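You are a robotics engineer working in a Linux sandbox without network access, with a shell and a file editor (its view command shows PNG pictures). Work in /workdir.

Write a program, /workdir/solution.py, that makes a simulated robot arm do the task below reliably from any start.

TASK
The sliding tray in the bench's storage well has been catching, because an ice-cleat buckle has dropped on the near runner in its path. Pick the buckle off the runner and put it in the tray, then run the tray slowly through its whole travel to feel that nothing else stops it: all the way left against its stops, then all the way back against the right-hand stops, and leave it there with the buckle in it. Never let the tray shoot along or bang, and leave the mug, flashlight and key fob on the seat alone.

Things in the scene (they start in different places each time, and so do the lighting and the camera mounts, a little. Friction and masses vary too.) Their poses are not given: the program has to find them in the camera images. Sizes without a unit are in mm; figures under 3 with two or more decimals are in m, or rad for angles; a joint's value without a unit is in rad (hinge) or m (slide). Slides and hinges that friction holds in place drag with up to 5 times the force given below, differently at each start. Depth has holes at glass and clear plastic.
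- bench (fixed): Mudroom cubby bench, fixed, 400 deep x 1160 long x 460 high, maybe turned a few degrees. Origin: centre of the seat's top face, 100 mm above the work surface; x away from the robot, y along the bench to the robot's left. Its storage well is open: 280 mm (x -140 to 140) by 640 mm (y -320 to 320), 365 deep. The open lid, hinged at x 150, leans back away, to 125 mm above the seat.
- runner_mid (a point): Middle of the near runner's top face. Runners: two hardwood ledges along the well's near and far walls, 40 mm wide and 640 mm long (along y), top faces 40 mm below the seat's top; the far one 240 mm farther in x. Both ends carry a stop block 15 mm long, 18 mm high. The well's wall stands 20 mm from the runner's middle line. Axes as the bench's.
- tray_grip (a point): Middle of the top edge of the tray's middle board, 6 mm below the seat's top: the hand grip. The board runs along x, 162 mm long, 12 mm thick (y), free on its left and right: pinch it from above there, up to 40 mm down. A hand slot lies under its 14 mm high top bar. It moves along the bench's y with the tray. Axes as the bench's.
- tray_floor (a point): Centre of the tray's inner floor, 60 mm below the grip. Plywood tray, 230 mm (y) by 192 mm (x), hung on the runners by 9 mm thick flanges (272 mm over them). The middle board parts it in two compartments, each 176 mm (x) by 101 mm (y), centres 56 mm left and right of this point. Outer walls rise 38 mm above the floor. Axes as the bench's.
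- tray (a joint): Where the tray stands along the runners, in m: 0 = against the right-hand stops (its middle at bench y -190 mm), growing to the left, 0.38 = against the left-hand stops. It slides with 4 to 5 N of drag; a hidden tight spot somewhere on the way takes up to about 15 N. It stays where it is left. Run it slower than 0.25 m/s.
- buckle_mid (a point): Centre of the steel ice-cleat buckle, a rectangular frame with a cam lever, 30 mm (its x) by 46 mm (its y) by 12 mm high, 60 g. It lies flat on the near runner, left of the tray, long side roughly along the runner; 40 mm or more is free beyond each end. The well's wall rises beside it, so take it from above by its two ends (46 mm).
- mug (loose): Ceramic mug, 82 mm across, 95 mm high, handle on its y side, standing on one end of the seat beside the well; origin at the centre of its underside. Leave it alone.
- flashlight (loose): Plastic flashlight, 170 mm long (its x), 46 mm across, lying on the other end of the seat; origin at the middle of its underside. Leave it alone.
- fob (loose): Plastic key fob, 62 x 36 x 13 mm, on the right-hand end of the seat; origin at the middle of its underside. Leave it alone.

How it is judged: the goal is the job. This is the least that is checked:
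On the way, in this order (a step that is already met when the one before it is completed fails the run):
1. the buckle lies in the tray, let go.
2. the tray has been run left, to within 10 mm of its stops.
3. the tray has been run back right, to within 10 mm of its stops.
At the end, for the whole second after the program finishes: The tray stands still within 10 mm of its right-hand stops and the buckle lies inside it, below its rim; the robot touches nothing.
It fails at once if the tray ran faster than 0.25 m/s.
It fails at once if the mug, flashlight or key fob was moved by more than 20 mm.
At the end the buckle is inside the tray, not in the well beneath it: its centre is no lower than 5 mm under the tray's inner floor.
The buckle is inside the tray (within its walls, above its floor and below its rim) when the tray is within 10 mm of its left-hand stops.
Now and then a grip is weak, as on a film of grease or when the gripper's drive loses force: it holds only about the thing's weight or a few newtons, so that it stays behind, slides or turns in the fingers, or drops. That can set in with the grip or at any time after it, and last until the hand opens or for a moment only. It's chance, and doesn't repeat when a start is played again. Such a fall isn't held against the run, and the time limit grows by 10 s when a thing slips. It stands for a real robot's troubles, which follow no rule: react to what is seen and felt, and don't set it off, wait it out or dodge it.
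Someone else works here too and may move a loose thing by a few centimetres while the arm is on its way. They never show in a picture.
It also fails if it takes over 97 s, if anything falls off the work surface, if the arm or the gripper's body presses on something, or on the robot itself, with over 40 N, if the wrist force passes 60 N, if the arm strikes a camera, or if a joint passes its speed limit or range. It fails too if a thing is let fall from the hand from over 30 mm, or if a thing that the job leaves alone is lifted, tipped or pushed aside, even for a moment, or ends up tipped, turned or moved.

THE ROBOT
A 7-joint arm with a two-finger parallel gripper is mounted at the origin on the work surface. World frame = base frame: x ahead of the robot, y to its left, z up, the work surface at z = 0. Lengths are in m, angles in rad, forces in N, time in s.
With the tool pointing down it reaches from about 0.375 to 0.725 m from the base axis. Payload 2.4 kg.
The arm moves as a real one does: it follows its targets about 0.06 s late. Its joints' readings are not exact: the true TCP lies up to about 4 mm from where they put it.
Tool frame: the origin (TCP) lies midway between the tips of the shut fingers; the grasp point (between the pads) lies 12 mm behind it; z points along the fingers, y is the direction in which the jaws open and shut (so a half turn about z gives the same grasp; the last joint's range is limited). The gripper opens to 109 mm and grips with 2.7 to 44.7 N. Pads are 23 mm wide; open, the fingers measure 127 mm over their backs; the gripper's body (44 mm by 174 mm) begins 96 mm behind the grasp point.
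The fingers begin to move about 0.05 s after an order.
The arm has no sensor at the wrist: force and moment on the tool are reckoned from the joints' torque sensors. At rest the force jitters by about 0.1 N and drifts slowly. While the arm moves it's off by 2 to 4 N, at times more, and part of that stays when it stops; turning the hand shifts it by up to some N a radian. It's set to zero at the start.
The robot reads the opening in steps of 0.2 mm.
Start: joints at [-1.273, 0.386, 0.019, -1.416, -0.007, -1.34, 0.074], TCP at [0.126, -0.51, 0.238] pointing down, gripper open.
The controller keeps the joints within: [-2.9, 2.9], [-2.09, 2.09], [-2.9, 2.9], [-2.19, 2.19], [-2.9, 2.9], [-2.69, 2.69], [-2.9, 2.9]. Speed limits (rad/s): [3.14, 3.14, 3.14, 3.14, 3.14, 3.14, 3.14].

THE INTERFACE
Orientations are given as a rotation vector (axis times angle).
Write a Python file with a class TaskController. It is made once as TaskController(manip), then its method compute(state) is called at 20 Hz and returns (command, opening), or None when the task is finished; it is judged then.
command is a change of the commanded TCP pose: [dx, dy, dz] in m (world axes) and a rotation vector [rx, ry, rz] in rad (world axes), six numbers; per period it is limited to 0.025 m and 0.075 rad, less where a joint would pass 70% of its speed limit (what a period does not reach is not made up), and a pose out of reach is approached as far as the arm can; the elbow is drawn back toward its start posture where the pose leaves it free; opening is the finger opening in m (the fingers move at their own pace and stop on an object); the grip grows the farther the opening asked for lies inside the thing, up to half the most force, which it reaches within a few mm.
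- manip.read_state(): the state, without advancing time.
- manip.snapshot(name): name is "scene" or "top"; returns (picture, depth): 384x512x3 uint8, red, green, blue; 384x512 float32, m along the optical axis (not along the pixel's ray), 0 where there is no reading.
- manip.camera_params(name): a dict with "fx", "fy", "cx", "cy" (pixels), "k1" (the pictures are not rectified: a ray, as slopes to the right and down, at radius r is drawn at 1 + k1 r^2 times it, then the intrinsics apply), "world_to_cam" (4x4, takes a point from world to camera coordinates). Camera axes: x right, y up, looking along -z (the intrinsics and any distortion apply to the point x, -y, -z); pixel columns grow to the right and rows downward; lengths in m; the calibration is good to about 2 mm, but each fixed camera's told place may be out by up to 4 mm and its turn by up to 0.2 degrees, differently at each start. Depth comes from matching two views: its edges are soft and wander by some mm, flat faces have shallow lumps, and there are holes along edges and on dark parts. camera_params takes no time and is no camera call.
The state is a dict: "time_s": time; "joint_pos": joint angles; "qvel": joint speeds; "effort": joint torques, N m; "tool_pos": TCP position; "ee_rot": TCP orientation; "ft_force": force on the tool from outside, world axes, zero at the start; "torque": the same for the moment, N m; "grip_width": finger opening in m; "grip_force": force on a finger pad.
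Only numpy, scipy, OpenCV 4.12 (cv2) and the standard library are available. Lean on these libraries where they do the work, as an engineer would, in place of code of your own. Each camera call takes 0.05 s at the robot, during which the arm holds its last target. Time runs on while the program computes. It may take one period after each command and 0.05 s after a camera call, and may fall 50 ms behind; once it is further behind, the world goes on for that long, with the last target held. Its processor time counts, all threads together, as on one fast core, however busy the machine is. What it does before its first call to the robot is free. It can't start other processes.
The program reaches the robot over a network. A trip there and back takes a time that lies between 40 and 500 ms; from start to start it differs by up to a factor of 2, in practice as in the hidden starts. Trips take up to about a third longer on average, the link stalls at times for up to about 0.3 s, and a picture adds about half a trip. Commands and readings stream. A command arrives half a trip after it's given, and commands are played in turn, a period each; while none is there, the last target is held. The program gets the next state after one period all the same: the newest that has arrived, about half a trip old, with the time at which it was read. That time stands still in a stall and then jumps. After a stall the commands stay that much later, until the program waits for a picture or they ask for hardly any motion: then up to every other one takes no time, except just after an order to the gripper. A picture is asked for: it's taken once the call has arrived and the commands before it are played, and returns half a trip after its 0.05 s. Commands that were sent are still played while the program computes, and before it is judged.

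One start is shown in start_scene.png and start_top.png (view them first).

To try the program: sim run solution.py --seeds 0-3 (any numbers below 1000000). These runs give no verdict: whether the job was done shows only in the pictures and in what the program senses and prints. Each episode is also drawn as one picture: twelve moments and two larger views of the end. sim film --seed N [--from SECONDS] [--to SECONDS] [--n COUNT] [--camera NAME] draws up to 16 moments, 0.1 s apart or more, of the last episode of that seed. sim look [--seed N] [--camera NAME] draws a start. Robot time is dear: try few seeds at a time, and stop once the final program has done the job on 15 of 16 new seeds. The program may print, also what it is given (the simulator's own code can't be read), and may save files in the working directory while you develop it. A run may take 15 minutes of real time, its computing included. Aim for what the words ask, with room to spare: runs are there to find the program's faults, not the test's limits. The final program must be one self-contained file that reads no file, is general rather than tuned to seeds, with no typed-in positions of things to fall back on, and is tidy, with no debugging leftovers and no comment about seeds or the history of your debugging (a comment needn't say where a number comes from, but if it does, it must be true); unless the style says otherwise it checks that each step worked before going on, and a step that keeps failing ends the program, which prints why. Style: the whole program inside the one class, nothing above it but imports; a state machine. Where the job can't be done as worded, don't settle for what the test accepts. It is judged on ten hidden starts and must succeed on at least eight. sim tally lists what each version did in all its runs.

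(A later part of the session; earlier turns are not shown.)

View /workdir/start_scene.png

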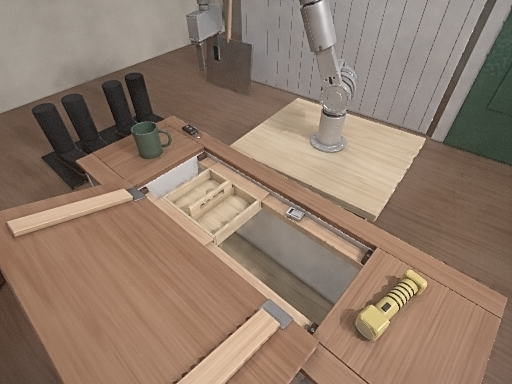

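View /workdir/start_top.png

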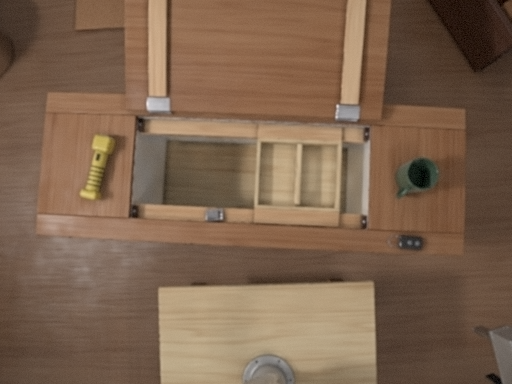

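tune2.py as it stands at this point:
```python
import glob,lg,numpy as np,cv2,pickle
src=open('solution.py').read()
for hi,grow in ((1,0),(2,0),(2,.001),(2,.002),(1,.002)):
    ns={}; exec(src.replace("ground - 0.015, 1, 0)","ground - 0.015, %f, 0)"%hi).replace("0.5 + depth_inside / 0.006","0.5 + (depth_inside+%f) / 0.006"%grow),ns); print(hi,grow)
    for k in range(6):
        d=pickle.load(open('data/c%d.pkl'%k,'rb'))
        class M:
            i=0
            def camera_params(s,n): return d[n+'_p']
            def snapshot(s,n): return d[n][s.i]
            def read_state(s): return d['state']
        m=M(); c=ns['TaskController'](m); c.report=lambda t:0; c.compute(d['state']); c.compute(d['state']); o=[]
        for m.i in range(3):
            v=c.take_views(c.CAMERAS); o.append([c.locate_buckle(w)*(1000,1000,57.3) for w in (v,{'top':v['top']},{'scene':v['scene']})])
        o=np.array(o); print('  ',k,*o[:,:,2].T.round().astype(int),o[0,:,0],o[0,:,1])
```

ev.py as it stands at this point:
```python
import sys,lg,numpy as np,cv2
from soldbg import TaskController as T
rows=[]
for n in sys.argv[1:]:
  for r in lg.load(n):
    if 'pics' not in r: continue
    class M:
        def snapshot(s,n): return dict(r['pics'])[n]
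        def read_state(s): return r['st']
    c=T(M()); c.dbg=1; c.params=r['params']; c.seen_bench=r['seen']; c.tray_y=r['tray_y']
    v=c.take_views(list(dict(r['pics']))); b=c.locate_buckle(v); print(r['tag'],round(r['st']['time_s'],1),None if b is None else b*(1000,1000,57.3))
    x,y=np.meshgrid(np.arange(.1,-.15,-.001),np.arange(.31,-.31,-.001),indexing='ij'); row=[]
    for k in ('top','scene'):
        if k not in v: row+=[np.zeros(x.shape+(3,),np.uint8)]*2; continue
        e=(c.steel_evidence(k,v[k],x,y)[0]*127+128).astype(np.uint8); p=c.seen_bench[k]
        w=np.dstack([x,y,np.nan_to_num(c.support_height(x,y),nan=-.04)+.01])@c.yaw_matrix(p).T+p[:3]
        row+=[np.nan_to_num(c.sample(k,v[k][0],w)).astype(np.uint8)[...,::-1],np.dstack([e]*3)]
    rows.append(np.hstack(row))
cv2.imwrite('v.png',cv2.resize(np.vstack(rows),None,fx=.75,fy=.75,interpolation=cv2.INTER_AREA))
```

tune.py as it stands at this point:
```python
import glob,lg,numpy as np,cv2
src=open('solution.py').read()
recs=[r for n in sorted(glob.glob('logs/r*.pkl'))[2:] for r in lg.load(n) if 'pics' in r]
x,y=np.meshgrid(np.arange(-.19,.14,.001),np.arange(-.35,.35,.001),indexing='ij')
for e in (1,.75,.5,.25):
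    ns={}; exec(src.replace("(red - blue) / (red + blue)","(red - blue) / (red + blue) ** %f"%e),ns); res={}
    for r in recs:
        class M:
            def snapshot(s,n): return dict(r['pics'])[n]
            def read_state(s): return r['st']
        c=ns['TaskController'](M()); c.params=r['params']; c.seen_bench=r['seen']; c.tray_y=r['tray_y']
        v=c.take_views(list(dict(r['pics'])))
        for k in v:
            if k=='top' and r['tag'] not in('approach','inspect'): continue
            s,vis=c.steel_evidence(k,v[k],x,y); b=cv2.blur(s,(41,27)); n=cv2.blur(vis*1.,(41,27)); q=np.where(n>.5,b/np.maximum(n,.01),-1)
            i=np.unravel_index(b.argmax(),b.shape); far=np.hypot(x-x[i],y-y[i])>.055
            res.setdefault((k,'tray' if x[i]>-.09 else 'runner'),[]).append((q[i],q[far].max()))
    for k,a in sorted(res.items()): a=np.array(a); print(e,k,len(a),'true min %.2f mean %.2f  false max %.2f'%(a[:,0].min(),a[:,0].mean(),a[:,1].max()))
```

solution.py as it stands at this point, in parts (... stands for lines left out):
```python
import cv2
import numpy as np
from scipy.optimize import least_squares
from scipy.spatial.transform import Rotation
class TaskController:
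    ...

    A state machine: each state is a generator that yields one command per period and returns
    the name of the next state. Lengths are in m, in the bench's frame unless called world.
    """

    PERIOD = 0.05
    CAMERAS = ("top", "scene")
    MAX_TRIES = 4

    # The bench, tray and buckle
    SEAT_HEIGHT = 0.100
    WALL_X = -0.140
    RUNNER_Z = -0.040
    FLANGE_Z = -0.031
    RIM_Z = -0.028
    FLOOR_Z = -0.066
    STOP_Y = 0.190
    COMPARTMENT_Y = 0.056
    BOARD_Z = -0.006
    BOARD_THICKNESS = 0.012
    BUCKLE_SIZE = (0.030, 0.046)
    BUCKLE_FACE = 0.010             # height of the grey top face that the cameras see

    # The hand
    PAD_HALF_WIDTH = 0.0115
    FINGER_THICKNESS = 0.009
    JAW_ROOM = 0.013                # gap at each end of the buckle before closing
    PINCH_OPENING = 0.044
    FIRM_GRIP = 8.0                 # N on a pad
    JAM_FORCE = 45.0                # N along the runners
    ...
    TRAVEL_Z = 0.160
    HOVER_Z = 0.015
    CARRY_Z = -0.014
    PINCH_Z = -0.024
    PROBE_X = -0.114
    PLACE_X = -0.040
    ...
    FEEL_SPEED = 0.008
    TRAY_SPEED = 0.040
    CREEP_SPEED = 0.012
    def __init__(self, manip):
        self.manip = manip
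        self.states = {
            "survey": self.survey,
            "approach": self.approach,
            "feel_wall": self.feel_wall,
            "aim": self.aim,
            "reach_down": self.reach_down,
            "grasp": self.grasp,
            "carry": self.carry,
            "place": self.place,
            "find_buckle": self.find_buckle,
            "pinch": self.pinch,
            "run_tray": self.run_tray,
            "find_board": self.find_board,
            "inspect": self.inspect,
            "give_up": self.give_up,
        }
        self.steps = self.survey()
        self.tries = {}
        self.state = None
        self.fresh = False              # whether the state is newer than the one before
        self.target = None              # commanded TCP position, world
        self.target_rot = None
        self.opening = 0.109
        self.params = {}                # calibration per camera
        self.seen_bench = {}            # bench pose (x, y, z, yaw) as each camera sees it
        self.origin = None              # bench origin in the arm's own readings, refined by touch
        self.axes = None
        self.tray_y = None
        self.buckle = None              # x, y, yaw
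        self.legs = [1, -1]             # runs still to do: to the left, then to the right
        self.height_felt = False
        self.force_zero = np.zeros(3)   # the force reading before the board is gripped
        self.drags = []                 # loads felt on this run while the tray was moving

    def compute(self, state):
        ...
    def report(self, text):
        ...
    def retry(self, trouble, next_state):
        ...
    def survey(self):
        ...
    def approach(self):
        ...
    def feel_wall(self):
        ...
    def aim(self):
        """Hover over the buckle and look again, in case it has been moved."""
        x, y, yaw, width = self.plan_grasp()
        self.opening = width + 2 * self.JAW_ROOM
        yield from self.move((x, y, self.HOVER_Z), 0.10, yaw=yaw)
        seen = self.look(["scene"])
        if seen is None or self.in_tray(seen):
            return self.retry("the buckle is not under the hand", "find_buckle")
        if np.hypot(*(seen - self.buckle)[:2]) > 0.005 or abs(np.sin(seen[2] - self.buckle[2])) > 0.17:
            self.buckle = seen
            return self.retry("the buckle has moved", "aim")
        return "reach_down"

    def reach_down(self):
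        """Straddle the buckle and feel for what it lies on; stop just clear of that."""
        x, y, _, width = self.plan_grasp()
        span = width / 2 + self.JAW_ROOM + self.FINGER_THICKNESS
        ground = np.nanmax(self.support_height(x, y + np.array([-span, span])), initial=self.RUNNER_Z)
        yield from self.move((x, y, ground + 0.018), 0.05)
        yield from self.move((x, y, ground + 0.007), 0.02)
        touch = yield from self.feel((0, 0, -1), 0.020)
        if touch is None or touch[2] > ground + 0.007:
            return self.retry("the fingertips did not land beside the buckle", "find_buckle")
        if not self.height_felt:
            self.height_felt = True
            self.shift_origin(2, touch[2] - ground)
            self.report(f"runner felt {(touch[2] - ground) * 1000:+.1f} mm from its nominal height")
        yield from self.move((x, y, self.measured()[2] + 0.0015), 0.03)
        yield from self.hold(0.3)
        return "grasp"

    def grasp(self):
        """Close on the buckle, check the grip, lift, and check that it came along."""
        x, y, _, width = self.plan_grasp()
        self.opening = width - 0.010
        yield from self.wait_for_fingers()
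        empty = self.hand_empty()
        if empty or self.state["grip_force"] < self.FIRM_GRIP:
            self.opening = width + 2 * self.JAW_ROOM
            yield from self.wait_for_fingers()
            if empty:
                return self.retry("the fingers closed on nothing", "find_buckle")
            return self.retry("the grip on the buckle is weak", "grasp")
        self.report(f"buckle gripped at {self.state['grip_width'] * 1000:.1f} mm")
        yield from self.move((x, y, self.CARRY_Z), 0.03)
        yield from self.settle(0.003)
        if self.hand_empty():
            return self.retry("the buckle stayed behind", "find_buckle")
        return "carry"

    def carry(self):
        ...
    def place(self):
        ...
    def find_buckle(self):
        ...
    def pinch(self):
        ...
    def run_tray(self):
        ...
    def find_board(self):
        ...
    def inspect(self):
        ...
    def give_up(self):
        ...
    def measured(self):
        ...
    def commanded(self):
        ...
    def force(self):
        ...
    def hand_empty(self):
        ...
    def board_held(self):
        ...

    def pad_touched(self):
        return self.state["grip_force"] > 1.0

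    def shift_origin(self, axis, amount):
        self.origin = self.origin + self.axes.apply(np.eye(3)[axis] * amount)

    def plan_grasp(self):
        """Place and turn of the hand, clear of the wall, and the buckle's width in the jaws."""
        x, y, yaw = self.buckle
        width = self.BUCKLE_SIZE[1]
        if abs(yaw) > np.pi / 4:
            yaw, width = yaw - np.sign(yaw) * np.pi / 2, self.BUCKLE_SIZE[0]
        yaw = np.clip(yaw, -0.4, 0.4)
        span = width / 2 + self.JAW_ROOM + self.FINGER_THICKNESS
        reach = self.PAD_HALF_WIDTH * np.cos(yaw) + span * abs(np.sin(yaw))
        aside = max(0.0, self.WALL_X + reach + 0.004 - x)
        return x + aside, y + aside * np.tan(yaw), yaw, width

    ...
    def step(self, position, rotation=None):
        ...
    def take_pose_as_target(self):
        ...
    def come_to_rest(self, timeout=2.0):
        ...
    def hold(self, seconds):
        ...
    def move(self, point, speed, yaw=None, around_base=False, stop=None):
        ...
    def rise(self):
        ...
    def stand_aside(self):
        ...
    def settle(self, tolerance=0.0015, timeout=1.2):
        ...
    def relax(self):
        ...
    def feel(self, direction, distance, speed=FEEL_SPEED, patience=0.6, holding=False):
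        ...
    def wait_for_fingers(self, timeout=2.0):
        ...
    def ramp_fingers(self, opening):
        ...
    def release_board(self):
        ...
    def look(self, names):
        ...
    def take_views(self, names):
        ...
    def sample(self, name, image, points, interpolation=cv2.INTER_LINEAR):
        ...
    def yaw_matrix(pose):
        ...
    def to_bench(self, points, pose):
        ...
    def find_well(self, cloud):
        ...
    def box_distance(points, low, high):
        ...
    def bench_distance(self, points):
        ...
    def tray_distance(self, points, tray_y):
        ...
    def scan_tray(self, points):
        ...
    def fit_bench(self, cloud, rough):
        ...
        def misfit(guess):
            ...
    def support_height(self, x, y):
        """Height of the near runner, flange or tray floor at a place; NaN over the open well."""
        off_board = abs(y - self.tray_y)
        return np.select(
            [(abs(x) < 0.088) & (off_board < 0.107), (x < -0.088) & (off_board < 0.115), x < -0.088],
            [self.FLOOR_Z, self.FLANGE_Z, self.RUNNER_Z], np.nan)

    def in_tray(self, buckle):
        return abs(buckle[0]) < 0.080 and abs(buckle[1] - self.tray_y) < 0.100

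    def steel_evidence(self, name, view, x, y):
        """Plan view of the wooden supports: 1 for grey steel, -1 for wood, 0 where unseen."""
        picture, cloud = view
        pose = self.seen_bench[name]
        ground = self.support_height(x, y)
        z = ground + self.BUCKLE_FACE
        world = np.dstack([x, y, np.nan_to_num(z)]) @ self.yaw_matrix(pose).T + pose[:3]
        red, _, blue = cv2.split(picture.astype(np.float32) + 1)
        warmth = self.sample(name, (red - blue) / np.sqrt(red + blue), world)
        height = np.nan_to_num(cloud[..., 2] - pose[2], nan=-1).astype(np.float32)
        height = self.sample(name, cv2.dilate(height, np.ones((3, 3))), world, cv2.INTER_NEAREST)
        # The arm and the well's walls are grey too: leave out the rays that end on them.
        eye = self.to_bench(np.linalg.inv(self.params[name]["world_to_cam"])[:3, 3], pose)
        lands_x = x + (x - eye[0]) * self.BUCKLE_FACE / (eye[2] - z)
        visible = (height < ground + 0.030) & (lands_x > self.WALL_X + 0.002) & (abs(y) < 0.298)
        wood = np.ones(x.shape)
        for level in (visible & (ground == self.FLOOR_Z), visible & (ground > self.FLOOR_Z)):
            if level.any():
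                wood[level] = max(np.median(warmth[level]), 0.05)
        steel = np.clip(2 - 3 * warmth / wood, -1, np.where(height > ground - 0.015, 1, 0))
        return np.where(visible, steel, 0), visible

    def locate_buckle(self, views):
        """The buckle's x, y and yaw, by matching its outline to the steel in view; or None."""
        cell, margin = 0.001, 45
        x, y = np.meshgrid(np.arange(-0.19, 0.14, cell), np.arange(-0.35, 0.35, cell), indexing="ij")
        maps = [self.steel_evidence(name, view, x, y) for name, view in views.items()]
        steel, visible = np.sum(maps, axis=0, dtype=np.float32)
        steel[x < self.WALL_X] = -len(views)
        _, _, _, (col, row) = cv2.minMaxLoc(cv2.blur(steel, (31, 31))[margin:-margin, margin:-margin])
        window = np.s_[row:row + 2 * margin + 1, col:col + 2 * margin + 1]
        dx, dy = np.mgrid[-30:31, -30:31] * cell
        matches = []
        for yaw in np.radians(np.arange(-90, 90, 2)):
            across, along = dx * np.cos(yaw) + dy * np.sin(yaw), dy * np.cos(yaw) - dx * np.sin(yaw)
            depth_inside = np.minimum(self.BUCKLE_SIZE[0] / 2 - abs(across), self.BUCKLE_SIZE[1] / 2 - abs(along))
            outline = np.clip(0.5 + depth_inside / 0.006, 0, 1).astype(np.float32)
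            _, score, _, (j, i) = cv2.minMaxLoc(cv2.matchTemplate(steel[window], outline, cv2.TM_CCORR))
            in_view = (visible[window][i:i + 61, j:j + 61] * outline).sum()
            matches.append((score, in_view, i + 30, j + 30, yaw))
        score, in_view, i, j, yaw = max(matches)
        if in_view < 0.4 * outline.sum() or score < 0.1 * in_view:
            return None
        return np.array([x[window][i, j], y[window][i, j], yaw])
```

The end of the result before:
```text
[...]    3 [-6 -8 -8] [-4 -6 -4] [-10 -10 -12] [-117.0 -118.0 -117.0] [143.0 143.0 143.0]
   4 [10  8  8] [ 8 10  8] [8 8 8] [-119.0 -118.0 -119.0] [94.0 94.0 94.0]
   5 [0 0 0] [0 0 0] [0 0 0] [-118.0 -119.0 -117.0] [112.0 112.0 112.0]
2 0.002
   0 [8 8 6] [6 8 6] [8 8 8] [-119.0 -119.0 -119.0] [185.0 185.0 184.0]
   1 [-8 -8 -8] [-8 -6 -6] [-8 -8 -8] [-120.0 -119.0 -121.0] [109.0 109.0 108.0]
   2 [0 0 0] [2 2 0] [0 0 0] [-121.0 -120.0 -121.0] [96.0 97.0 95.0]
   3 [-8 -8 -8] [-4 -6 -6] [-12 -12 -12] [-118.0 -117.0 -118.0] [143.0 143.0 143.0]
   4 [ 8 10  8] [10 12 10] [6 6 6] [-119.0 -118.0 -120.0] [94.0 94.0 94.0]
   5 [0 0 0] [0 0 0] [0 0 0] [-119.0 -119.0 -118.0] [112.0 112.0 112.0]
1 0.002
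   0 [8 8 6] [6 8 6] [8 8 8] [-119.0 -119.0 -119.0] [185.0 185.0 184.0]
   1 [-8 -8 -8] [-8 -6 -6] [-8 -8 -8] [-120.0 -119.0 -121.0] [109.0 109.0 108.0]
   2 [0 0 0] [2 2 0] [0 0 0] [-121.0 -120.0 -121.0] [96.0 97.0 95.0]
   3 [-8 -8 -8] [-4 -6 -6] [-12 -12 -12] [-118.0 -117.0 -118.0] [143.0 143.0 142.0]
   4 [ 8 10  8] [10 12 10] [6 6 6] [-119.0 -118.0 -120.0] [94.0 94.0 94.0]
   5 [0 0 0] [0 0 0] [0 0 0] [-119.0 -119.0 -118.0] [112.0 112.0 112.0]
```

```bash
cd /workdir; python3 - <<'E'
s=open('solution.py').read()
a=s.index('        red, _, blue = cv2.split'); b=s.index('        height = np.nan_to_num(cloud')
s=s[:a]+'''        red, _, blue = cv2.split(self.sample(name, picture, world) + 1)
'''+s[b:]
a=s.index('        wood = np.ones(x.shape)'); b=s.index('    def locate_buckle')
s=s[:a]+'''        # Hue alone gives the truest outline. In the tray the steel mirrors the wood around it,
        # so there its darkness counts too. Wood is what most of each level looks like.
        steel = np.zeros(x.shape)
        for level, power, limit in ((ground > self.FLOOR_Z, 1.0, 0.57), (ground == self.FLOOR_Z, 0.5, 0.67)):
            level &= visible
            if level.any():
                warmth = ((red - blue) / (red + blue) ** power)[level]
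                steel[level] = (limit - warmth / max(np.median(warmth), 0.05)) / (1 - limit)
        return np.clip(steel, -1, np.where(height > ground - 0.015, 1, 0)), visible

'''+s[b:]
s=s.replace('''        return "reach_down"

''','''        return "slide_clear" if abs(self.slide_needed()) > 0 else "reach_down"

    def slide_clear(self):
        """Draw the buckle along under the fingertips, to where a finger fits at each end."""
        x, y = max(self.buckle[0], self.WALL_X + self.PAD_HALF_WIDTH + 0.006), self.buckle[1]
        needed = self.slide_needed()
        self.opening = 0.004
        yield from self.move((x, y, self.HOVER_Z), 0.10, yaw=0.0)
        yield from self.move((x, y, self.CARRY_Z), 0.03)
        if (yield from self.feel((0, 0, -1), 0.018)) is not None:
            for _ in range(round((abs(needed) + 0.020) / (0.025 * self.PERIOD))):
                sink = 0.002 * np.clip(3.5 - self.state["grip_force"], -3.5, 3.5)
                velocity = self.axes.apply([0, np.sign(needed) * 0.025, -sink])
                yield self.step(self.target + velocity * self.PERIOD)
        return self.retry("the buckle had no room at one end", "find_buckle")

''')
s=s.replace('''            "reach_down": self.reach_down,''','''            "slide_clear": self.slide_clear,
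            "reach_down": self.reach_down,''')
s=s.replace('''    def plan_grasp(self):''','''    def slide_needed(self):
        """How far the buckle must go along the runner to free its ends from flange and stop."""
        y = self.buckle[1]
        flange_end = self.tray_y + self.TRAY_HALF_LENGTH
        if y < flange_end - 0.006:
            return 0.0
        span = self.BUCKLE_SIZE[1] / 2 + self.JAW_ROOM + self.FINGER_THICKNESS + 0.003
        return np.clip(y, flange_end + span, self.STOP_Y + self.TRAY_HALF_LENGTH - span) - y

    def plan_grasp(self):''')
s=s.replace("    STOP_Y = 0.190\n","    STOP_Y = 0.190                  # the tray's middle when it stands at its stops\n    TRAY_HALF_LENGTH = 0.115\n")
s=s.replace("(off_board < 0.115)","(off_board < self.TRAY_HALF_LENGTH)")
s=s.replace('''        span = width / 2 + self.JAW_ROOM + self.FINGER_THICKNESS
        ground = np.nanmax(self.support_height(x, y + np.array([-span, span])), initial=self.RUNNER_Z)
''','''        ground = np.fmax(self.support_height(*self.buckle[:2]), self.RUNNER_Z)
''').replace("        x, y, _, width = self.plan_grasp()\n        ground","        x, y, _, _ = self.plan_grasp()\n        ground")
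open('solution.py','w').write(s)
E
sed -i 's/for hi,grow in .*/for hi,grow in ((1,0),):/' tune2.py; python3 tune2.py; sed -i 's/for e in (1,.75,.5,.25)/for e in (1,)/' tune.py; python3 tune.py
mkinj(){ cat solution.py wrap.txt inj.txt > $1; echo "DROP=lambda p,ty: $2
GIVE=lambda p,l: $3" >> $1; }
mkinj i3.py 'p[1]<ty+.135' 'False';  sim run i3.py --seeds 2
mkinj i4.py 'p[0]>-.102' 'False';  sim run i4.py --seeds 3
```

```text
1 0
   0 [ 8 10  8] [ 8 10  8] [8 8 8] [-119.0 -119.0 -119.0] [185.0 185.0 184.0]
   1 [-10 -10 -10] [-10 -10 -10] [-8 -8 -8] [-121.0 -120.0 -123.0] [109.0 110.0 108.0]
   2 [0 0 0] [0 0 0] [0 0 2] [-122.0 -121.0 -122.0] [96.0 98.0 95.0]
   3 [-10 -10 -10] [ -8 -10  -8] [-12 -12 -12] [-118.0 -118.0 -119.0] [143.0 143.0 142.0]
   4 [10 10 10] [12 10  8] [8 8 8] [-119.0 -118.0 -121.0] [94.0 94.0 94.0]
   5 [0 0 0] [0 0 0] [0 0 0] [-119.0 -118.0 -119.0] [112.0 112.0 112.0]
1 ('scene', 'runner') 27 true min 0.40 mean 0.67  false max -0.51
1 ('scene', 'tray') 18 true min 0.09 mean 0.51  false max -0.44
1 ('top', 'runner') 8 true min 0.75 mean 0.85  false max -0.11
1 ('top', 'tray') 7 true min 0.94 mean 0.96  false max -0.15
seed 2: ran (82.38 s, 0.92 s of it while the program computed)
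  peaks (forces smoothed over 0.04 s; joint_speed as a share of its limit): {'wrist_N': 22.48, 'joint_speed': 0.21}
  printed:
    logs/r16310085.pkl
      0.6 s  tray at y -0.129, buckle at [-0.122  0.096  0.   ]
      9.6 s  wall felt -2.5 mm from where it was seen
     13.4 s  runner felt -0.9 mm from its nominal height
     14.4 s  buckle gripped at 46.7 mm
    INJECT drop [-0.122       0.00479269 -0.014     ] -0.12849999999999995
     17.0 s  the buckle slipped out on the way
     18.1 s  the buckle lies outside the tray
     23.3 s  the buckle had no room at one end
     24.6 s  the buckle lies outside the tray
     29.8 s  the buckle had no room at one end
     31.1 s  the buckle lies outside the tray
     35.2 s  buckle gripped at 45.7 mm
     44.1 s  the buckle lies in the tray
     49.3 s  board felt +1.1 mm from where it was seen
     61.3 s  left stops felt -1.5 mm from their place; the tray drags with 13 N
     76.0 s  right stops felt -1.2 mm from their place; the tray drags with 12 N
     80.9 s  done: the buckle is in the tray, seen -0.5 mm from its right stops
seed 2 drawn, picture: /workdir/pics/film_18_2.png
1 run
seed 3: ran (40.51 s, 1.1 s of it while the program computed)
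  peaks (forces smoothed over 0.04 s; joint_speed as a share of its limit): {'wrist_N': 13.34, 'joint_speed': 0.24}
  printed:
    logs/r16406065.pkl
      0.6 s  tray at y -0.165, buckle at [-0.121  0.11  -0.175]
      9.7 s  wall felt -4.5 mm from where it was seen
     13.6 s  runner felt -0.9 mm from its nominal height
     14.7 s  buckle gripped at 45.7 mm
    INJECT drop [-0.09764541 -0.109      -0.014     ] -0.16499999999999998
     18.9 s  the buckle slipped out over the tray
     22.0 s  the buckle lies outside the tray
     24.8 s  the buckle is not under the hand
     27.5 s  the buckle lies outside the tray
     30.4 s  the buckle is not under the hand
     33.0 s  the buckle lies outside the tray
     35.9 s  the buckle is not under the hand
     38.5 s  giving up: the buckle lies outside the tray (4 times)
seed 3 drawn, picture: /workdir/pics/film_19_3.png
1 run
```

```bash
cd /workdir; python3 lg.py logs/r16310085.pkl 19.5 30 4;  sh mk.sh; python3 ev.py logs/r16310085.pkl; python3 ev.py logs/r16406065.pkl; python3 -c "
import cv2; a=cv2.imread('v.png'); cv2.imwrite('v.png',a[375:1125])"
```

View /workdir/v.png

View /workdir/pics/film_19_3.png

```text
slide_clear 19.67 [-122.5    1.0    5.0] [-121.4    1.4   15.3] [-0.6  0.7 -1.1] v 1 op 4.0 52.4 0.0
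slide_clear 19.87 [-122.5    1.0   -4.0] [-121.4    1.3    9.1] [-1.2  0.6 -1.0] v -0 op 4.0 23.3 0.0
slide_clear 20.07 [-122.5    1.0  -11.2] [-121.7    1.3   -0.3] [-1.1 -0.6 -0.9] v -0 op 4.0 4.6 0.0
slide_clear 20.27 [-122.5    1.0  -14.0] [-121.8    1.2   -8.8] [-0.7  1.1 -1.3] v -0 op 4.0 3.9 0.0
slide_clear 20.47 [-122.5    1.0  -15.6] [-121.8    1.2  -13.4] [ 0.4  0.3 -0.5] v -0 op 4.0 3.9 0.0
slide_clear 20.67 [-122.5    1.0  -17.2] [-121.7    1.1  -14.7] [ 0.5  0.6 -0.5] v -0 op 4.0 3.9 0.0
slide_clear 20.87 [-122.5    1.0  -18.8] [-121.7    1.0  -16.3] [-0.0 -0.2 -0.9] v -0 op 4.0 3.9 0.0
slide_clear 21.07 [-122.5    1.0  -20.4] [-121.7    1.0  -18.0] [-0.4  2.7 -0.7] v -0 op 4.0 3.9 0.0
slide_clear 21.27 [-122.5    3.5  -21.5] [-121.5    1.1  -19.1] [-1.2  1.7  4.2] v 3 op 4.0 3.9 2.1
slide_clear 21.47 [-122.5    8.5  -21.4] [-121.1    1.5  -19.8] [-1.5  1.5  8.9] v 8 op 4.0 3.9 4.4
slide_clear 21.67 [-122.5   13.5  -21.3] [-120.6    3.9  -20.1] [-0.1 -0.7  8.5] v 9 op 4.0 3.9 3.6
slide_clear 21.87 [-122.5   18.5  -21.8] [-121.4    9.6  -20.7] [ 0.9 -0.6 -0.6] v 37 op 4.0 3.9 0.3
slide_clear 22.07 [-122.5   23.5  -23.2] [-122.6   16.1  -21.7] [ 1.6 -1.3 -1.5] v 31 op 4.0 3.9 0.0
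slide_clear 22.27 [-122.5   28.5  -24.6] [-122.8   21.7  -22.9] [0.6 1.1 1.1] v 27 op 4.0 3.9 0.0
slide_clear 22.47 [-122.5   33.5  -26.0] [-122.5   26.9  -24.2] [-1.0 -2.3 -1.0] v 26 op 4.0 3.9 0.0
slide_clear 22.67 [-122.5   38.5  -27.4] [-122.0   32.0  -25.3] [-0.8 -0.7 -1.0] v 25 op 4.0 3.9 0.0
slide_clear 22.87 [-122.5   43.5  -28.8] [-121.9   37.0  -26.6] [ 0.5  0.5 -0.0] v 25 op 4.0 3.9 0.0
slide_clear 23.07 [-122.5   48.5  -30.2] [-121.8   42.0  -28.0] [-1.0 -0.0  1.4] v 25 op 4.0 3.9 0.0
slide_clear 23.27 [-122.5   53.5  -30.5] [-120.7   44.3  -28.2] [-1.5 -0.2  8.6] v 16 op 4.0 3.9 3.8
find_buckle 23.47 [-122.5   53.5  -20.6] [-119.7   46.2  -28.3] [-2.1 -3.3  9.1] v 3 op 4.0 3.9 4.4
find_buckle 23.67 [-122.5   53.5    0.3] [-120.5   53.4  -27.2] [ 0.1 -0.7 -1.1] v 32 op 4.0 3.9 0.0
find_buckle 23.87 [-122.5   53.5   14.3] [-122.4   55.2   -8.4] [2.2 0.5 1.1] v 6 op 4.0 3.9 0.0
aim 24.79 [-121.4   44.1   15.0] [-121.8   53.8   15.3] [ 0.8 -0.3  0.4] v -1 op 72.0 3.9 0.0
aim 24.99 [-119.1   24.2   15.0] [-121.3   51.2   15.3] [ 0.3  1.2 -0.3] v -40 op 72.0 9.9 0.0
slide_clear 25.57 [-119.0   23.0   13.4] [-117.0   23.8   15.6] [-0.9 -0.3  1.7] v -7 op 4.0 71.8 0.0
slide_clear 25.77 [-119.0   23.0    7.1] [-117.7   23.5   15.4] [-0.6 -0.2  0.6] v 1 op 4.0 66.1 0.0
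slide_clear 25.98 [-119.0   23.0   -1.8] [-117.9   23.3   11.2] [0.8 0.5 1.0] v -1 op 4.0 37.9 0.0
slide_clear 26.18 [-119.0   23.0   -9.8] [-118.1   23.0    2.2] [-1.0 -1.1  1.1] v -1 op 4.0 9.0 0.0
slide_clear 26.38 [-119.0   23.0  -13.8] [-118.3   23.2   -6.9] [-1.4 -0.8 -0.2] v 2 op 4.0 4.2 0.0
slide_clear 26.57 [-119.0   23.0  -15.2] [-118.4   23.5  -12.7] [-0.7 -2.4 -1.3] v 1 op 4.0 3.9 0.0
slide_clear 26.77 [-119.0   23.0  -16.8] [-118.3   23.6  -14.3] [-1.5 -2.4  0.1] v 1 op 4.0 3.9 0.0
slide_clear 26.98 [-119.0   23.0  -18.4] [-118.3   23.7  -15.9] [-1.7 -1.5  0.7] v 0 op 4.0 3.9 0.0
slide_clear 27.18 [-119.0   23.0  -20.0] [-118.3   23.6  -17.6] [-0.7 -0.7  0.0] v -2 op 4.0 3.9 0.0
slide_clear 27.38 [-119.0   23.0  -21.6] [-118.3   23.4  -19.2] [-2.1 -0.1 -0.7] v -1 op 4.0 3.9 0.0
slide_clear 27.57 [-119.0   23.0  -23.2] [-118.3   23.3  -20.8] [-0.2 -1.1  0.3] v -0 op 4.0 3.9 0.0
slide_clear 27.77 [-119.0   23.0  -24.8] [-118.3   23.3  -22.4] [0.1 0.5 0.9] v 0 op 4.0 3.9 0.0
slide_clear 27.98 [-119.0   23.0  -26.4] [-118.3   23.3  -24.0] [0.1 1.0 0.7] v 0 op 4.0 3.9 0.0
slide_clear 28.18 [-119.0   23.0  -28.0] [-118.3   23.3  -25.6] [0.7 1.3 0.2] v -0 op 4.0 3.9 0.0
slide_clear 28.38 [-119.0   23.0  -29.6] [-118.3   23.3  -27.2] [0.5 0.6 0.7] v 0 op 4.0 3.9 0.0
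slide_clear 28.57 [-119.0   25.5  -30.7] [-118.2   23.3  -28.3] [-0.2 -0.2  5.7] v 0 op 4.0 3.9 2.8
slide_clear 28.77 [-119.0   30.5  -29.9] [-117.8   23.3  -28.5] [-1.6 -0.7 13.7] v 0 op 4.0 3.9 6.7
slide_clear 28.98 [-119.0   35.5  -28.8] [-117.3   23.9  -28.5] [ 0.1 -1.3 10.3] v 11 op 4.0 3.9 5.2
slide_clear 29.18 [-119.0   40.5  -28.9] [-117.8   28.4  -28.3] [-0.2 -2.8  6.2] v 49 op 4.0 3.9 3.0
slide_clear 29.38 [-119.0   45.5  -29.2] [-118.1   34.2  -28.3] [-1.7 -0.3  5.8] v 26 op 4.0 3.9 2.9
slide_clear 29.57 [-119.0   50.5  -29.3] [-117.8   38.9  -28.4] [-0.8 -1.1  7.3] v 24 op 4.0 3.9 3.6
find_buckle 29.77 [-119.0   54.3  -28.6] [-117.5   43.8  -28.4] [-1.3 -2.2  7.1] v 25 op 4.0 3.9 3.7
find_buckle 29.98 [-119.0   54.3  -15.0] [-117.5   48.8  -28.4] [-1.4 -2.5  7.8] v 25 op 4.0 3.9 3.5
   q 0.67 1.65 approach 0.0 [-122.0   96.0    0.0]
   q 0.61 0.81 reach_down 10.4 [-121.0   96.0    0.0]
   q 0.53 0.75 aim 17.4 [-123.0    1.0    0.0]
   q 0.48 0.72 slide_clear 18.9 [-124.0    2.0   -4.0]
   q 0.68 0.88 aim 24.0 [-119.0   23.0    0.0]
   q 0.67 0.88 slide_clear 25.1 [-119.0   23.0    0.0]
   q 0.67 0.92 aim 30.4 [-119.0   51.0    0.0]
   q 0.68 0.88 reach_down 31.3 [-119.0   51.0    0.0]
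   q 0.62 1.03 pinch 43.5 [-39.0 -73.0   0.0]
   q 0.68 1.99 inspect 80.3 [ -39.0 -135.0    0.0]
   q 0.48 1.76 approach 0.0 [-121.0  110.0  -10.0]
   q 0.30 0.72 reach_down 10.7 [-123.0  109.0  -10.0]
   q 0.00 0.00 find_buckle 19.4 None
   q 0.21 1.96 aim 21.4 [-103.0 -112.0   -4.0]
   q 0.00 0.00 find_buckle 24.5 None
   q 0.00 0.00 find_buckle 24.9 None
   q 0.21 1.96 aim 26.9 [-103.0 -112.0   -6.0]
   q 0.00 0.00 find_buckle 30.0 None
   q 0.00 0.00 find_buckle 30.5 None
   q 0.21 1.96 aim 32.4 [-103.0 -112.0   -6.0]
   q 0.00 0.00 find_buckle 35.5 None
   q 0.00 0.00 find_buckle 36.0 None
   q 0.21 1.96 give_up 37.9 [-103.0 -112.0   -6.0]
```

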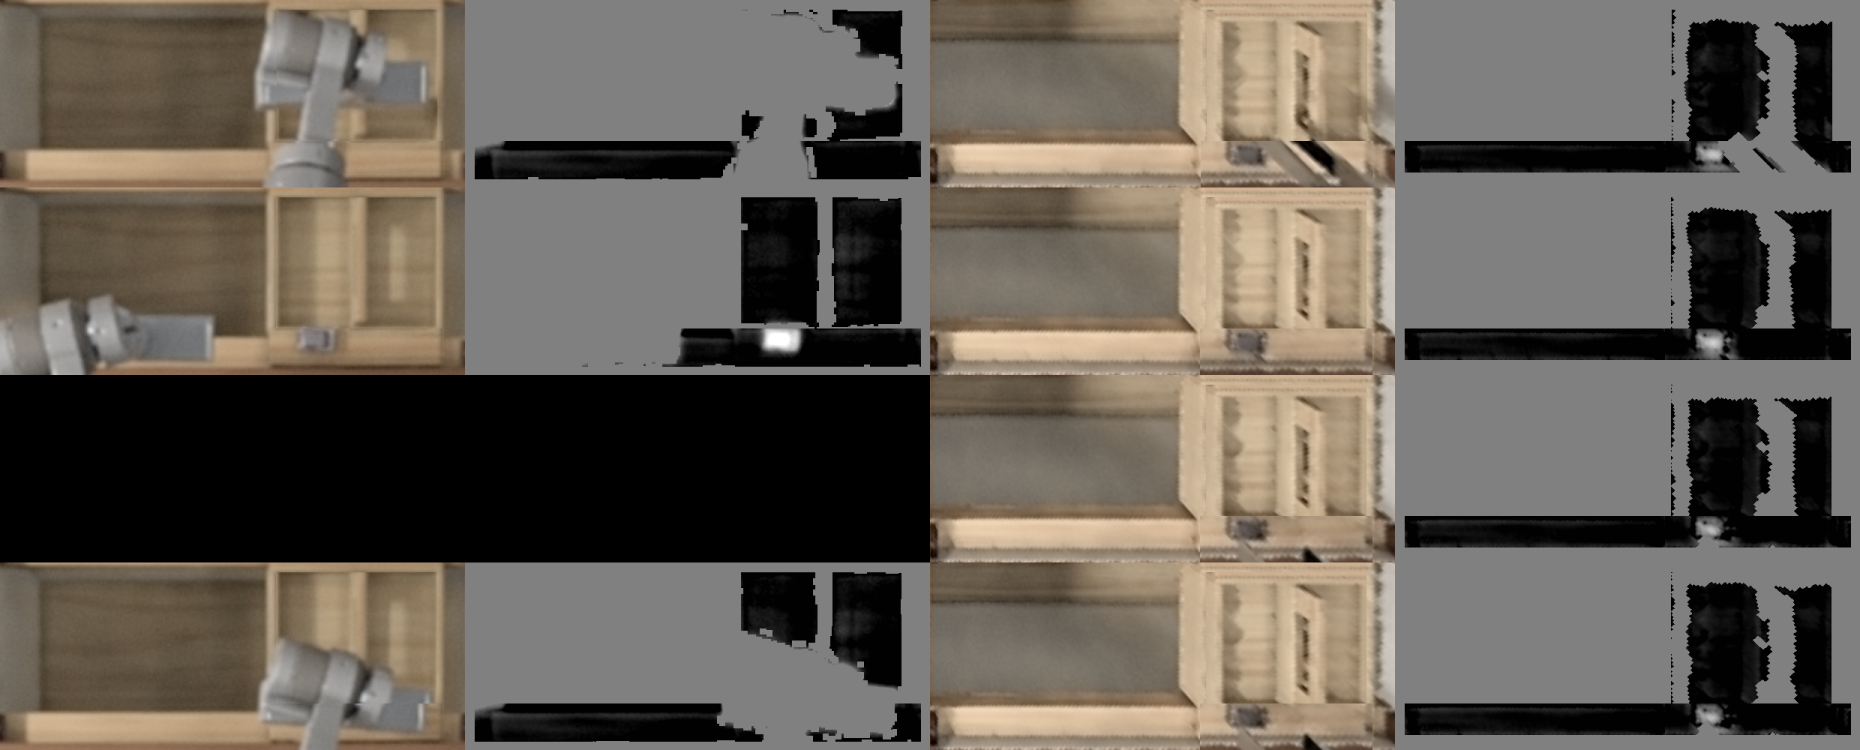

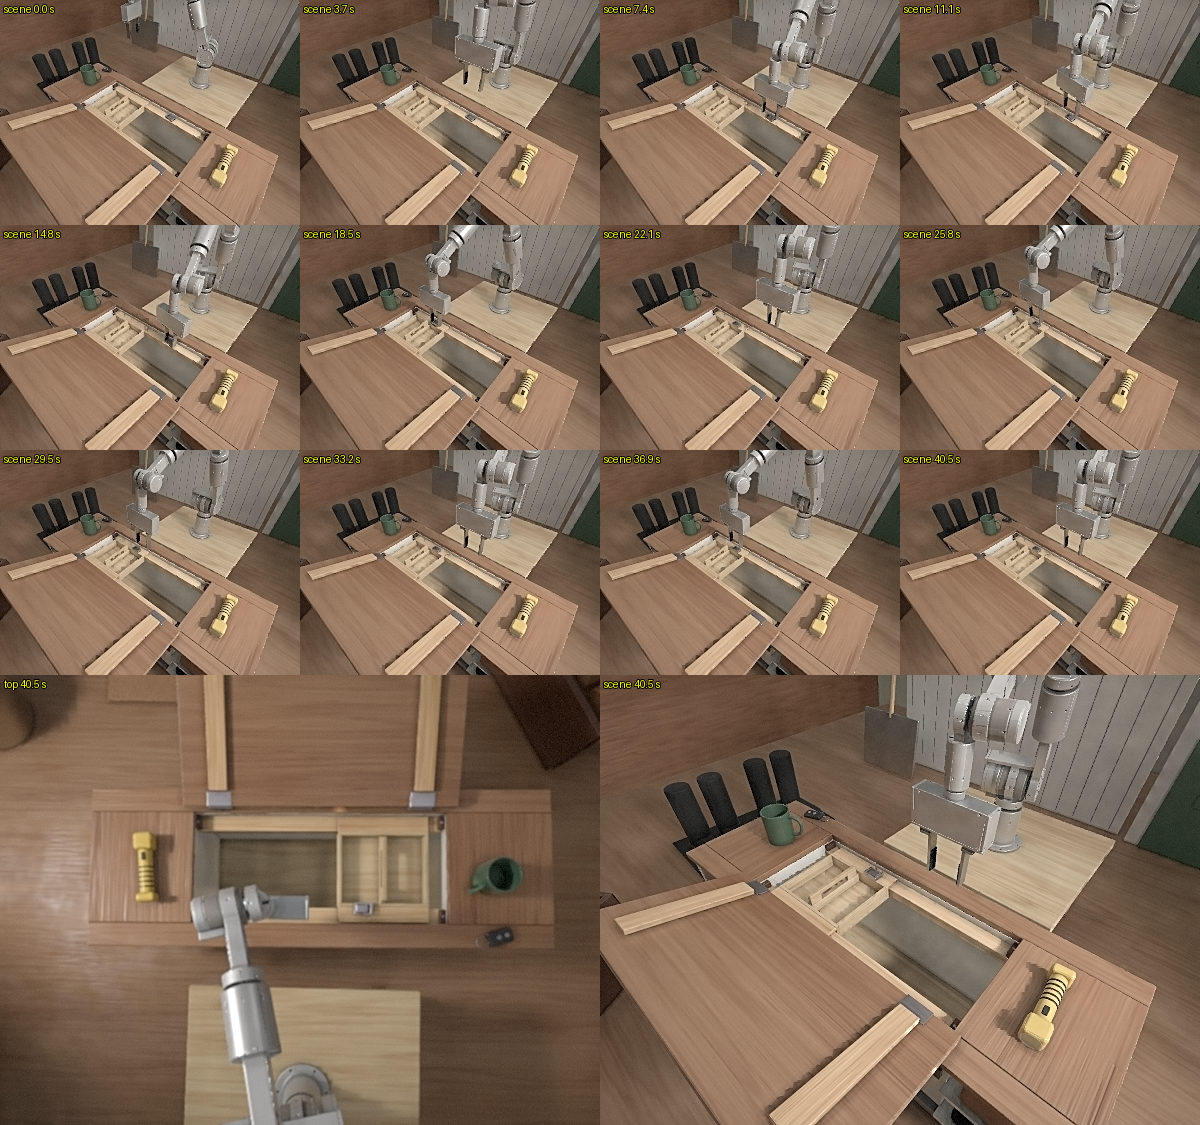

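```bash
cd /workdir; python3 - <<'E'
s=open('solution.py').read()
a=s.index('    def steel_evidence')
s=s[:a]+'''    def plan_view(self, name, view, x, y):
        """Hue and chroma over the wooden supports, 1 for wood and near 0 for steel; NaN if unseen."""
        picture, cloud = view
        pose = self.seen_bench[name]
        ground = self.support_height(x, y)
        z = ground + self.BUCKLE_FACE
        world = np.dstack([x, y, np.nan_to_num(z)]) @ self.yaw_matrix(pose).T + pose[:3]
        red, _, blue = cv2.split(self.sample(name, picture, world) + 1)
        height = np.nan_to_num(cloud[..., 2] - pose[2], nan=-1).astype(np.float32)
        height = self.sample(name, cv2.dilate(height, np.ones((3, 3))), world, cv2.INTER_NEAREST)
        # The arm and the well's walls are grey too: leave out the rays that end on them.
        eye = self.to_bench(np.linalg.inv(self.params[name]["world_to_cam"])[:3, 3], pose)
        lands_x = x + (x - eye[0]) * self.BUCKLE_FACE / (eye[2] - z)
        visible = (height < ground + 0.030) & (lands_x > self.WALL_X + 0.002) & (abs(y) < 0.298)
        maps = np.full((2,) + x.shape, np.nan)
        for level in (visible & (ground > self.FLOOR_Z), visible & (ground == self.FLOOR_Z)):
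            if level.any():
                for colour, power in zip(maps, (1.0, 0.4)):
                    warmth = (red - blue)[level] / (red + blue)[level] ** power
                    colour[level] = warmth / max(np.median(warmth), 0.05)
        maps[(maps < 0.7) & (height < ground - 0.015)] = np.nan
        return maps

    @staticmethod
    def steel_votes(colour, steel):
        """1 where a map has the steel's value, -1 where it has the wood's, 0 where unseen."""
        return np.nan_to_num(np.clip(2 * (1 - colour) / (1 - steel) - 1, -1, 1))

    def locate_buckle(self, views):
        """The buckle's x, y and yaw, or None.

        Chroma finds it even where it mirrors the wood; hue, which ignores shadows, outlines it.
        """
        cell, margin = 0.001, 45
        x, y = np.meshgrid(np.arange(-0.19, 0.14, cell), np.arange(-0.35, 0.35, cell), indexing="ij")
        hues, chromas = np.stack([self.plan_view(name, view, x, y) for name, view in views.items()], axis=1)
        share = cv2.blur(self.steel_votes(chromas, 0.4).sum(axis=0), (31, 25))
        cameras = cv2.blur(np.isfinite(chromas).sum(axis=0, dtype=float), (31, 25))
        _, best, _, (col, row) = cv2.minMaxLoc(share[margin:-margin, margin:-margin])
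        if best < 0.25 * max(cameras[row + margin, col + margin], 1.0):
            return None

        window = np.s_[row:row + 2 * margin + 1, col:col + 2 * margin + 1]
        x, y = x[window], y[window]
        votes = np.zeros(x.shape, np.float32)
        for hue in hues:
            core = hue[window][margin - 8:margin + 9, margin - 8:margin + 9]
            if np.isfinite(core).any():
                votes += self.steel_votes(hue[window], np.clip(np.nanmedian(core) + 0.15, 0.1, 0.7))
        votes[x < self.WALL_X] = -len(views)
        dx, dy = np.mgrid[-30:31, -30:31] * cell
        matches = []
        for yaw in np.radians(np.arange(-90, 90, 1.5)):
            across, along = dx * np.cos(yaw) + dy * np.sin(yaw), dy * np.cos(yaw) - dx * np.sin(yaw)
            inside = np.minimum(self.BUCKLE_SIZE[0] / 2 - abs(across), self.BUCKLE_SIZE[1] / 2 - abs(along))
            outline = np.clip(0.5 + inside / 0.006, 0, 1).astype(np.float32)
            _, score, _, (j, i) = cv2.minMaxLoc(cv2.matchTemplate(votes, outline, cv2.TM_CCORR))
            matches.append((score, x[i + 30, j + 30], y[i + 30, j + 30], yaw))
        return np.array(max(matches)[1:])
'''
a=s.index('        if seen is None or self.in_tray(seen):\n            return self.retry("the buckle is not under'); b=s.index('        return "slide_clear" if')
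s=s[:a]+'''        if seen is not None and self.in_tray(seen):
            return self.retry("the buckle is not under the hand", "find_buckle")
        if seen is not None and (np.hypot(*(seen - self.buckle)[:2]) > 0.005
                                 or abs(np.sin(seen[2] - self.buckle[2])) > 0.17):
            self.buckle = seen
            return self.retry("the buckle has moved", "aim")
'''+s[b:]
s=s.replace("MAX_TRIES = 4","MAX_TRIES = 5")
open('solution.py','w').write(s)
E
cat > mk.sh <<'E'
sed 's/^        if best < 0.25/        far=np.hypot(x-x[row+margin,0],y-y[0,col+margin])>.055; self.q=(best\/max(cameras[row+margin,col+margin],1),(share\/np.maximum(cameras,1))[far].max())\n&/' solution.py > soldbg.py
E
cat > ev.py <<'E'
import sys,lg,numpy as np,cv2
from soldbg import TaskController as T
for n in sys.argv[1:]:
  print(n)
  for r in lg.load(n):
    if 'pics' not in r: continue
    class M:
        def snapshot(s,n): return dict(r['pics'])[n]
        def read_state(s): return r['st']
    c=T(M()); c.params=r['params']; c.seen_bench=r['seen']; c.tray_y=r['tray_y']
    v=c.take_views(list(dict(r['pics']))); o='  %-12s %4.1f'%(r['tag'],r['st']['time_s'])
    for w in ([v,{'scene':v['scene']}] if len(v)>1 else [v]):
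        b=c.locate_buckle(w); o+='  q %.2f/%.2f %-24s'%(*c.q,None if b is None else b*(1000,1000,57.3))
    print(o)
E
sh mk.sh; python3 tune2.py; python3 ev.py logs/r158*.pkl logs/r159*.pkl logs/r16046487.pkl logs/r163*.pkl logs/r164*.pkl
```

```text
1 0
   0 [9 9 8] [9 9 9] [8 8 8] [-119.0 -119.0 -119.0] [185.0 185.0 184.0]
   1 [-11 -11 -11] [-9 -9 -9] [-12 -12 -11] [-120.0 -120.0 -121.0] [109.0 110.0 109.0]
   2 [0 0 0] [0 0 0] [3 3 3] [-121.0 -121.0 -121.0] [96.0 98.0 95.0]
   3 [-11 -11 -11] [-9 -9 -8] [-12 -12 -12] [-118.0 -118.0 -118.0] [142.0 143.0 142.0]
   4 [11 11  9] [12  9  8] [9 9 9] [-119.0 -118.0 -120.0] [94.0 94.0 94.0]
   5 [0 0 0] [0 0 0] [0 0 0] [-118.0 -118.0 -118.0] [112.0 112.0 112.0]
logs/r15808950.pkl
  approach      0.0  q 1.00/0.00 [-118.0  142.0  -10.5]    q 1.00/0.08 [-118.0  142.0  -12.0]  
  reach_down   11.1  q 1.00/0.07 [-118.0  142.0  -12.0]  
  pinch        25.2  q 0.92/0.04 [-41.0 -94.0   0.0]       q 1.00/0.08 [-41.0 -94.0   0.0]     
  inspect      63.5  q 1.00/0.02 [ -42.0 -135.0    0.0]    q 1.00/0.05 [ -42.0 -136.0   -4.5]  
logs/r15809007.pkl
  approach      0.0  q 1.00/0.00 [-119.0  112.0    0.0]    q 1.00/0.00 [-118.0  112.0    0.0]  
  reach_down   10.5  q 1.00/0.00 [-118.0  113.0    0.0]  
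  pinch        23.7  q 0.76/0.00 [-41.0 -74.0  -7.5]       q 0.84/0.00 [-41.0 -74.0  -9.0]     
  inspect      62.0  q 0.83/0.00 [ -41.0 -137.0   -9.0]    q 0.65/0.00 [ -43.0 -140.0   -9.0]  
logs/r15809022.pkl
  approach      0.0  q 0.98/0.00 [-120.0  110.0  -10.5]    q 0.96/0.00 [-121.0  109.0  -10.5]  
  reach_down   10.8  q 0.95/0.00 [-121.0  110.0  -13.5]  
  find_buckle  24.1  q 0.83/0.01 [ -47.0 -113.0    0.0]    q 0.83/0.00 [ -47.0 -113.0    0.0]  
  pinch        26.1  q 0.89/0.01 [ -45.0 -112.0    0.0]    q 0.78/0.01 [ -47.0 -113.0    0.0]  
  inspect      67.1  q 0.90/0.00 [ -45.0 -138.0    0.0]    q 0.81/0.00 [ -47.0 -140.0    0.0]  
logs/r15809027.pkl
  approach      0.0  q 0.98/0.01 [-121.0   96.0    3.0]    q 1.00/0.01 [-121.0   95.0    3.0]  
  reach_down   10.5  q 0.99/0.01 [-121.0   96.0    0.0]  
  pinch        23.3  q 0.96/0.01 [-41.0 -75.0   0.0]       q 0.96/0.01 [-41.0 -75.0   0.0]     
  inspect      68.5  q 0.93/0.00 [ -41.0 -136.0    0.0]    q 0.87/0.00 [ -41.0 -138.0    0.0]  
logs/r15959970.pkl
  approach      0.0  q 1.00/0.01 [-119.0  185.0    9.0]    q 1.00/0.01 [-119.0  184.0    7.5]  
  reach_down   10.8  q 1.00/0.01 [-119.0  184.0    6.0]  
  aim          17.8  q 1.00/0.01 [-115.0   78.0    4.5]    q 1.00/0.01 [-115.0   78.0    4.5]  
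  reach_down   19.2  q 1.00/0.01 [-116.0   78.0    0.0]  
  pinch        31.5  q 0.92/0.01 [-39.0 -59.0   0.0]       q 0.92/0.01 [-38.0 -59.0   4.5]     
  pinch        49.5  q 0.93/0.01 [-38.0 203.0   7.5]       q 1.00/0.01 [-39.0 203.0   7.5]     
  inspect      76.7  q 0.87/0.00 [ -39.0 -135.0    7.5]    q 0.76/0.00 [ -38.0 -135.0    7.5]  
logs/r16046487.pkl
  approach      0.0  q 1.00/0.00 [-118.0  142.0  -10.5]    q 1.00/0.08 [-118.0  142.0  -12.0]  
  reach_down   11.0  q 1.00/0.07 [-118.0  142.0  -12.0]  
  aim          19.6  q 1.00/0.00 [-118.0  -79.0    0.0]    q 0.97/0.07 [-119.0  -80.0   -6.0]  
  reach_down   20.9  q 0.99/0.07 [-118.0  -80.0    0.0]  
  pinch        31.9  q 0.93/0.03 [-39.0 -94.0   0.0]       q 1.00/0.09 [-39.0 -94.0   0.0]     
  pinch        62.6  q 1.00/0.05 [-39.0 -33.0   0.0]       q 1.00/0.05 [-39.0 -33.0   0.0]     
  inspect      76.2  q 1.00/0.03 [ -39.0 -135.0    0.0]    q 1.00/0.05 [ -39.0 -136.0    0.0]  
logs/r16310085.pkl
  approach      0.0  q 0.98/0.01 [-121.0   96.0    3.0]    q 1.00/0.01 [-121.0   95.0    3.0]  
  reach_down   10.4  q 1.00/0.01 [-121.0   96.0    0.0]  
  aim          17.4  q 0.89/0.01 [-123.0    1.0    0.0]    q 0.89/0.01 [-123.0    1.0   -3.0]  
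  slide_clear  18.9  q 0.86/0.01 [-124.0    2.0   -3.0]  
  aim          24.0  q 1.00/0.01 [-119.0   23.0    0.0]    q 1.00/0.01 [-119.0   23.0    0.0]  
  slide_clear  25.1  q 1.00/0.01 [-119.0   23.0    0.0]  
  aim          30.4  q 1.00/0.01 [-118.0   51.0    0.0]    q 1.00/0.01 [-118.0   51.0    0.0]  
  reach_down   31.3  q 1.00/0.01 [-118.0   51.0    0.0]  
  pinch        43.5  q 0.97/0.01 [-40.0 -75.0   0.0]       q 0.97/0.01 [-40.0 -75.0   0.0]     
  inspect      80.3  q 0.93/0.00 [ -40.0 -136.0    0.0]    q 0.88/0.00 [ -40.0 -137.0    0.0]  
logs/r16406065.pkl
  approach      0.0  q 0.98/0.00 [-120.0  110.0  -10.5]    q 0.96/0.00 [-121.0  109.0  -10.5]  
  reach_down   10.7  q 0.95/0.00 [-121.0  110.0  -13.5]  
  find_buckle  19.4  q 0.86/0.00 [-113.0 -112.0  -76.5]    q 0.86/0.00 [-113.0 -112.0  -75.0]  
  aim          21.4  q 0.95/0.00 [-104.0 -112.0   -6.0]    q 0.94/0.00 [-114.0 -110.0  -90.0]  
  find_buckle  24.5  q 0.84/0.00 [-112.0 -111.0  -72.0]  
  find_buckle  24.9  q 0.81/0.00 [-112.0 -111.0  -72.0]    q 0.81/0.00 [-112.0 -111.0  -72.0]  
  aim          26.9  q 0.95/0.00 [-104.0 -112.0   -7.5]    q 0.94/0.00 [-114.0 -111.0  -85.5]  
  find_buckle  30.0  q 0.85/0.00 [-112.0 -111.0  -72.0]  
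  find_buckle  30.5  q 0.84/0.00 [-113.0 -111.0  -73.5]    q 0.84/0.00 [-113.0 -111.0  -72.0]  
  aim          32.4  q 0.94/0.00 [-104.0 -112.0   -6.0]    q 0.93/0.00 [-114.0 -111.0  -85.5]  
  find_buckle  35.5  q 0.82/0.00 [-112.0 -111.0  -72.0]  
  find_buckle  36.0  q 0.84/0.00 [-113.0 -111.0  -73.5]    q 0.84/0.00 [-113.0 -111.0  -73.5]  
  give_up      37.9  q 0.95/0.00 [-104.0 -112.0   -7.5]    q 0.94/0.00 [-114.0 -110.0  -90.0]
```

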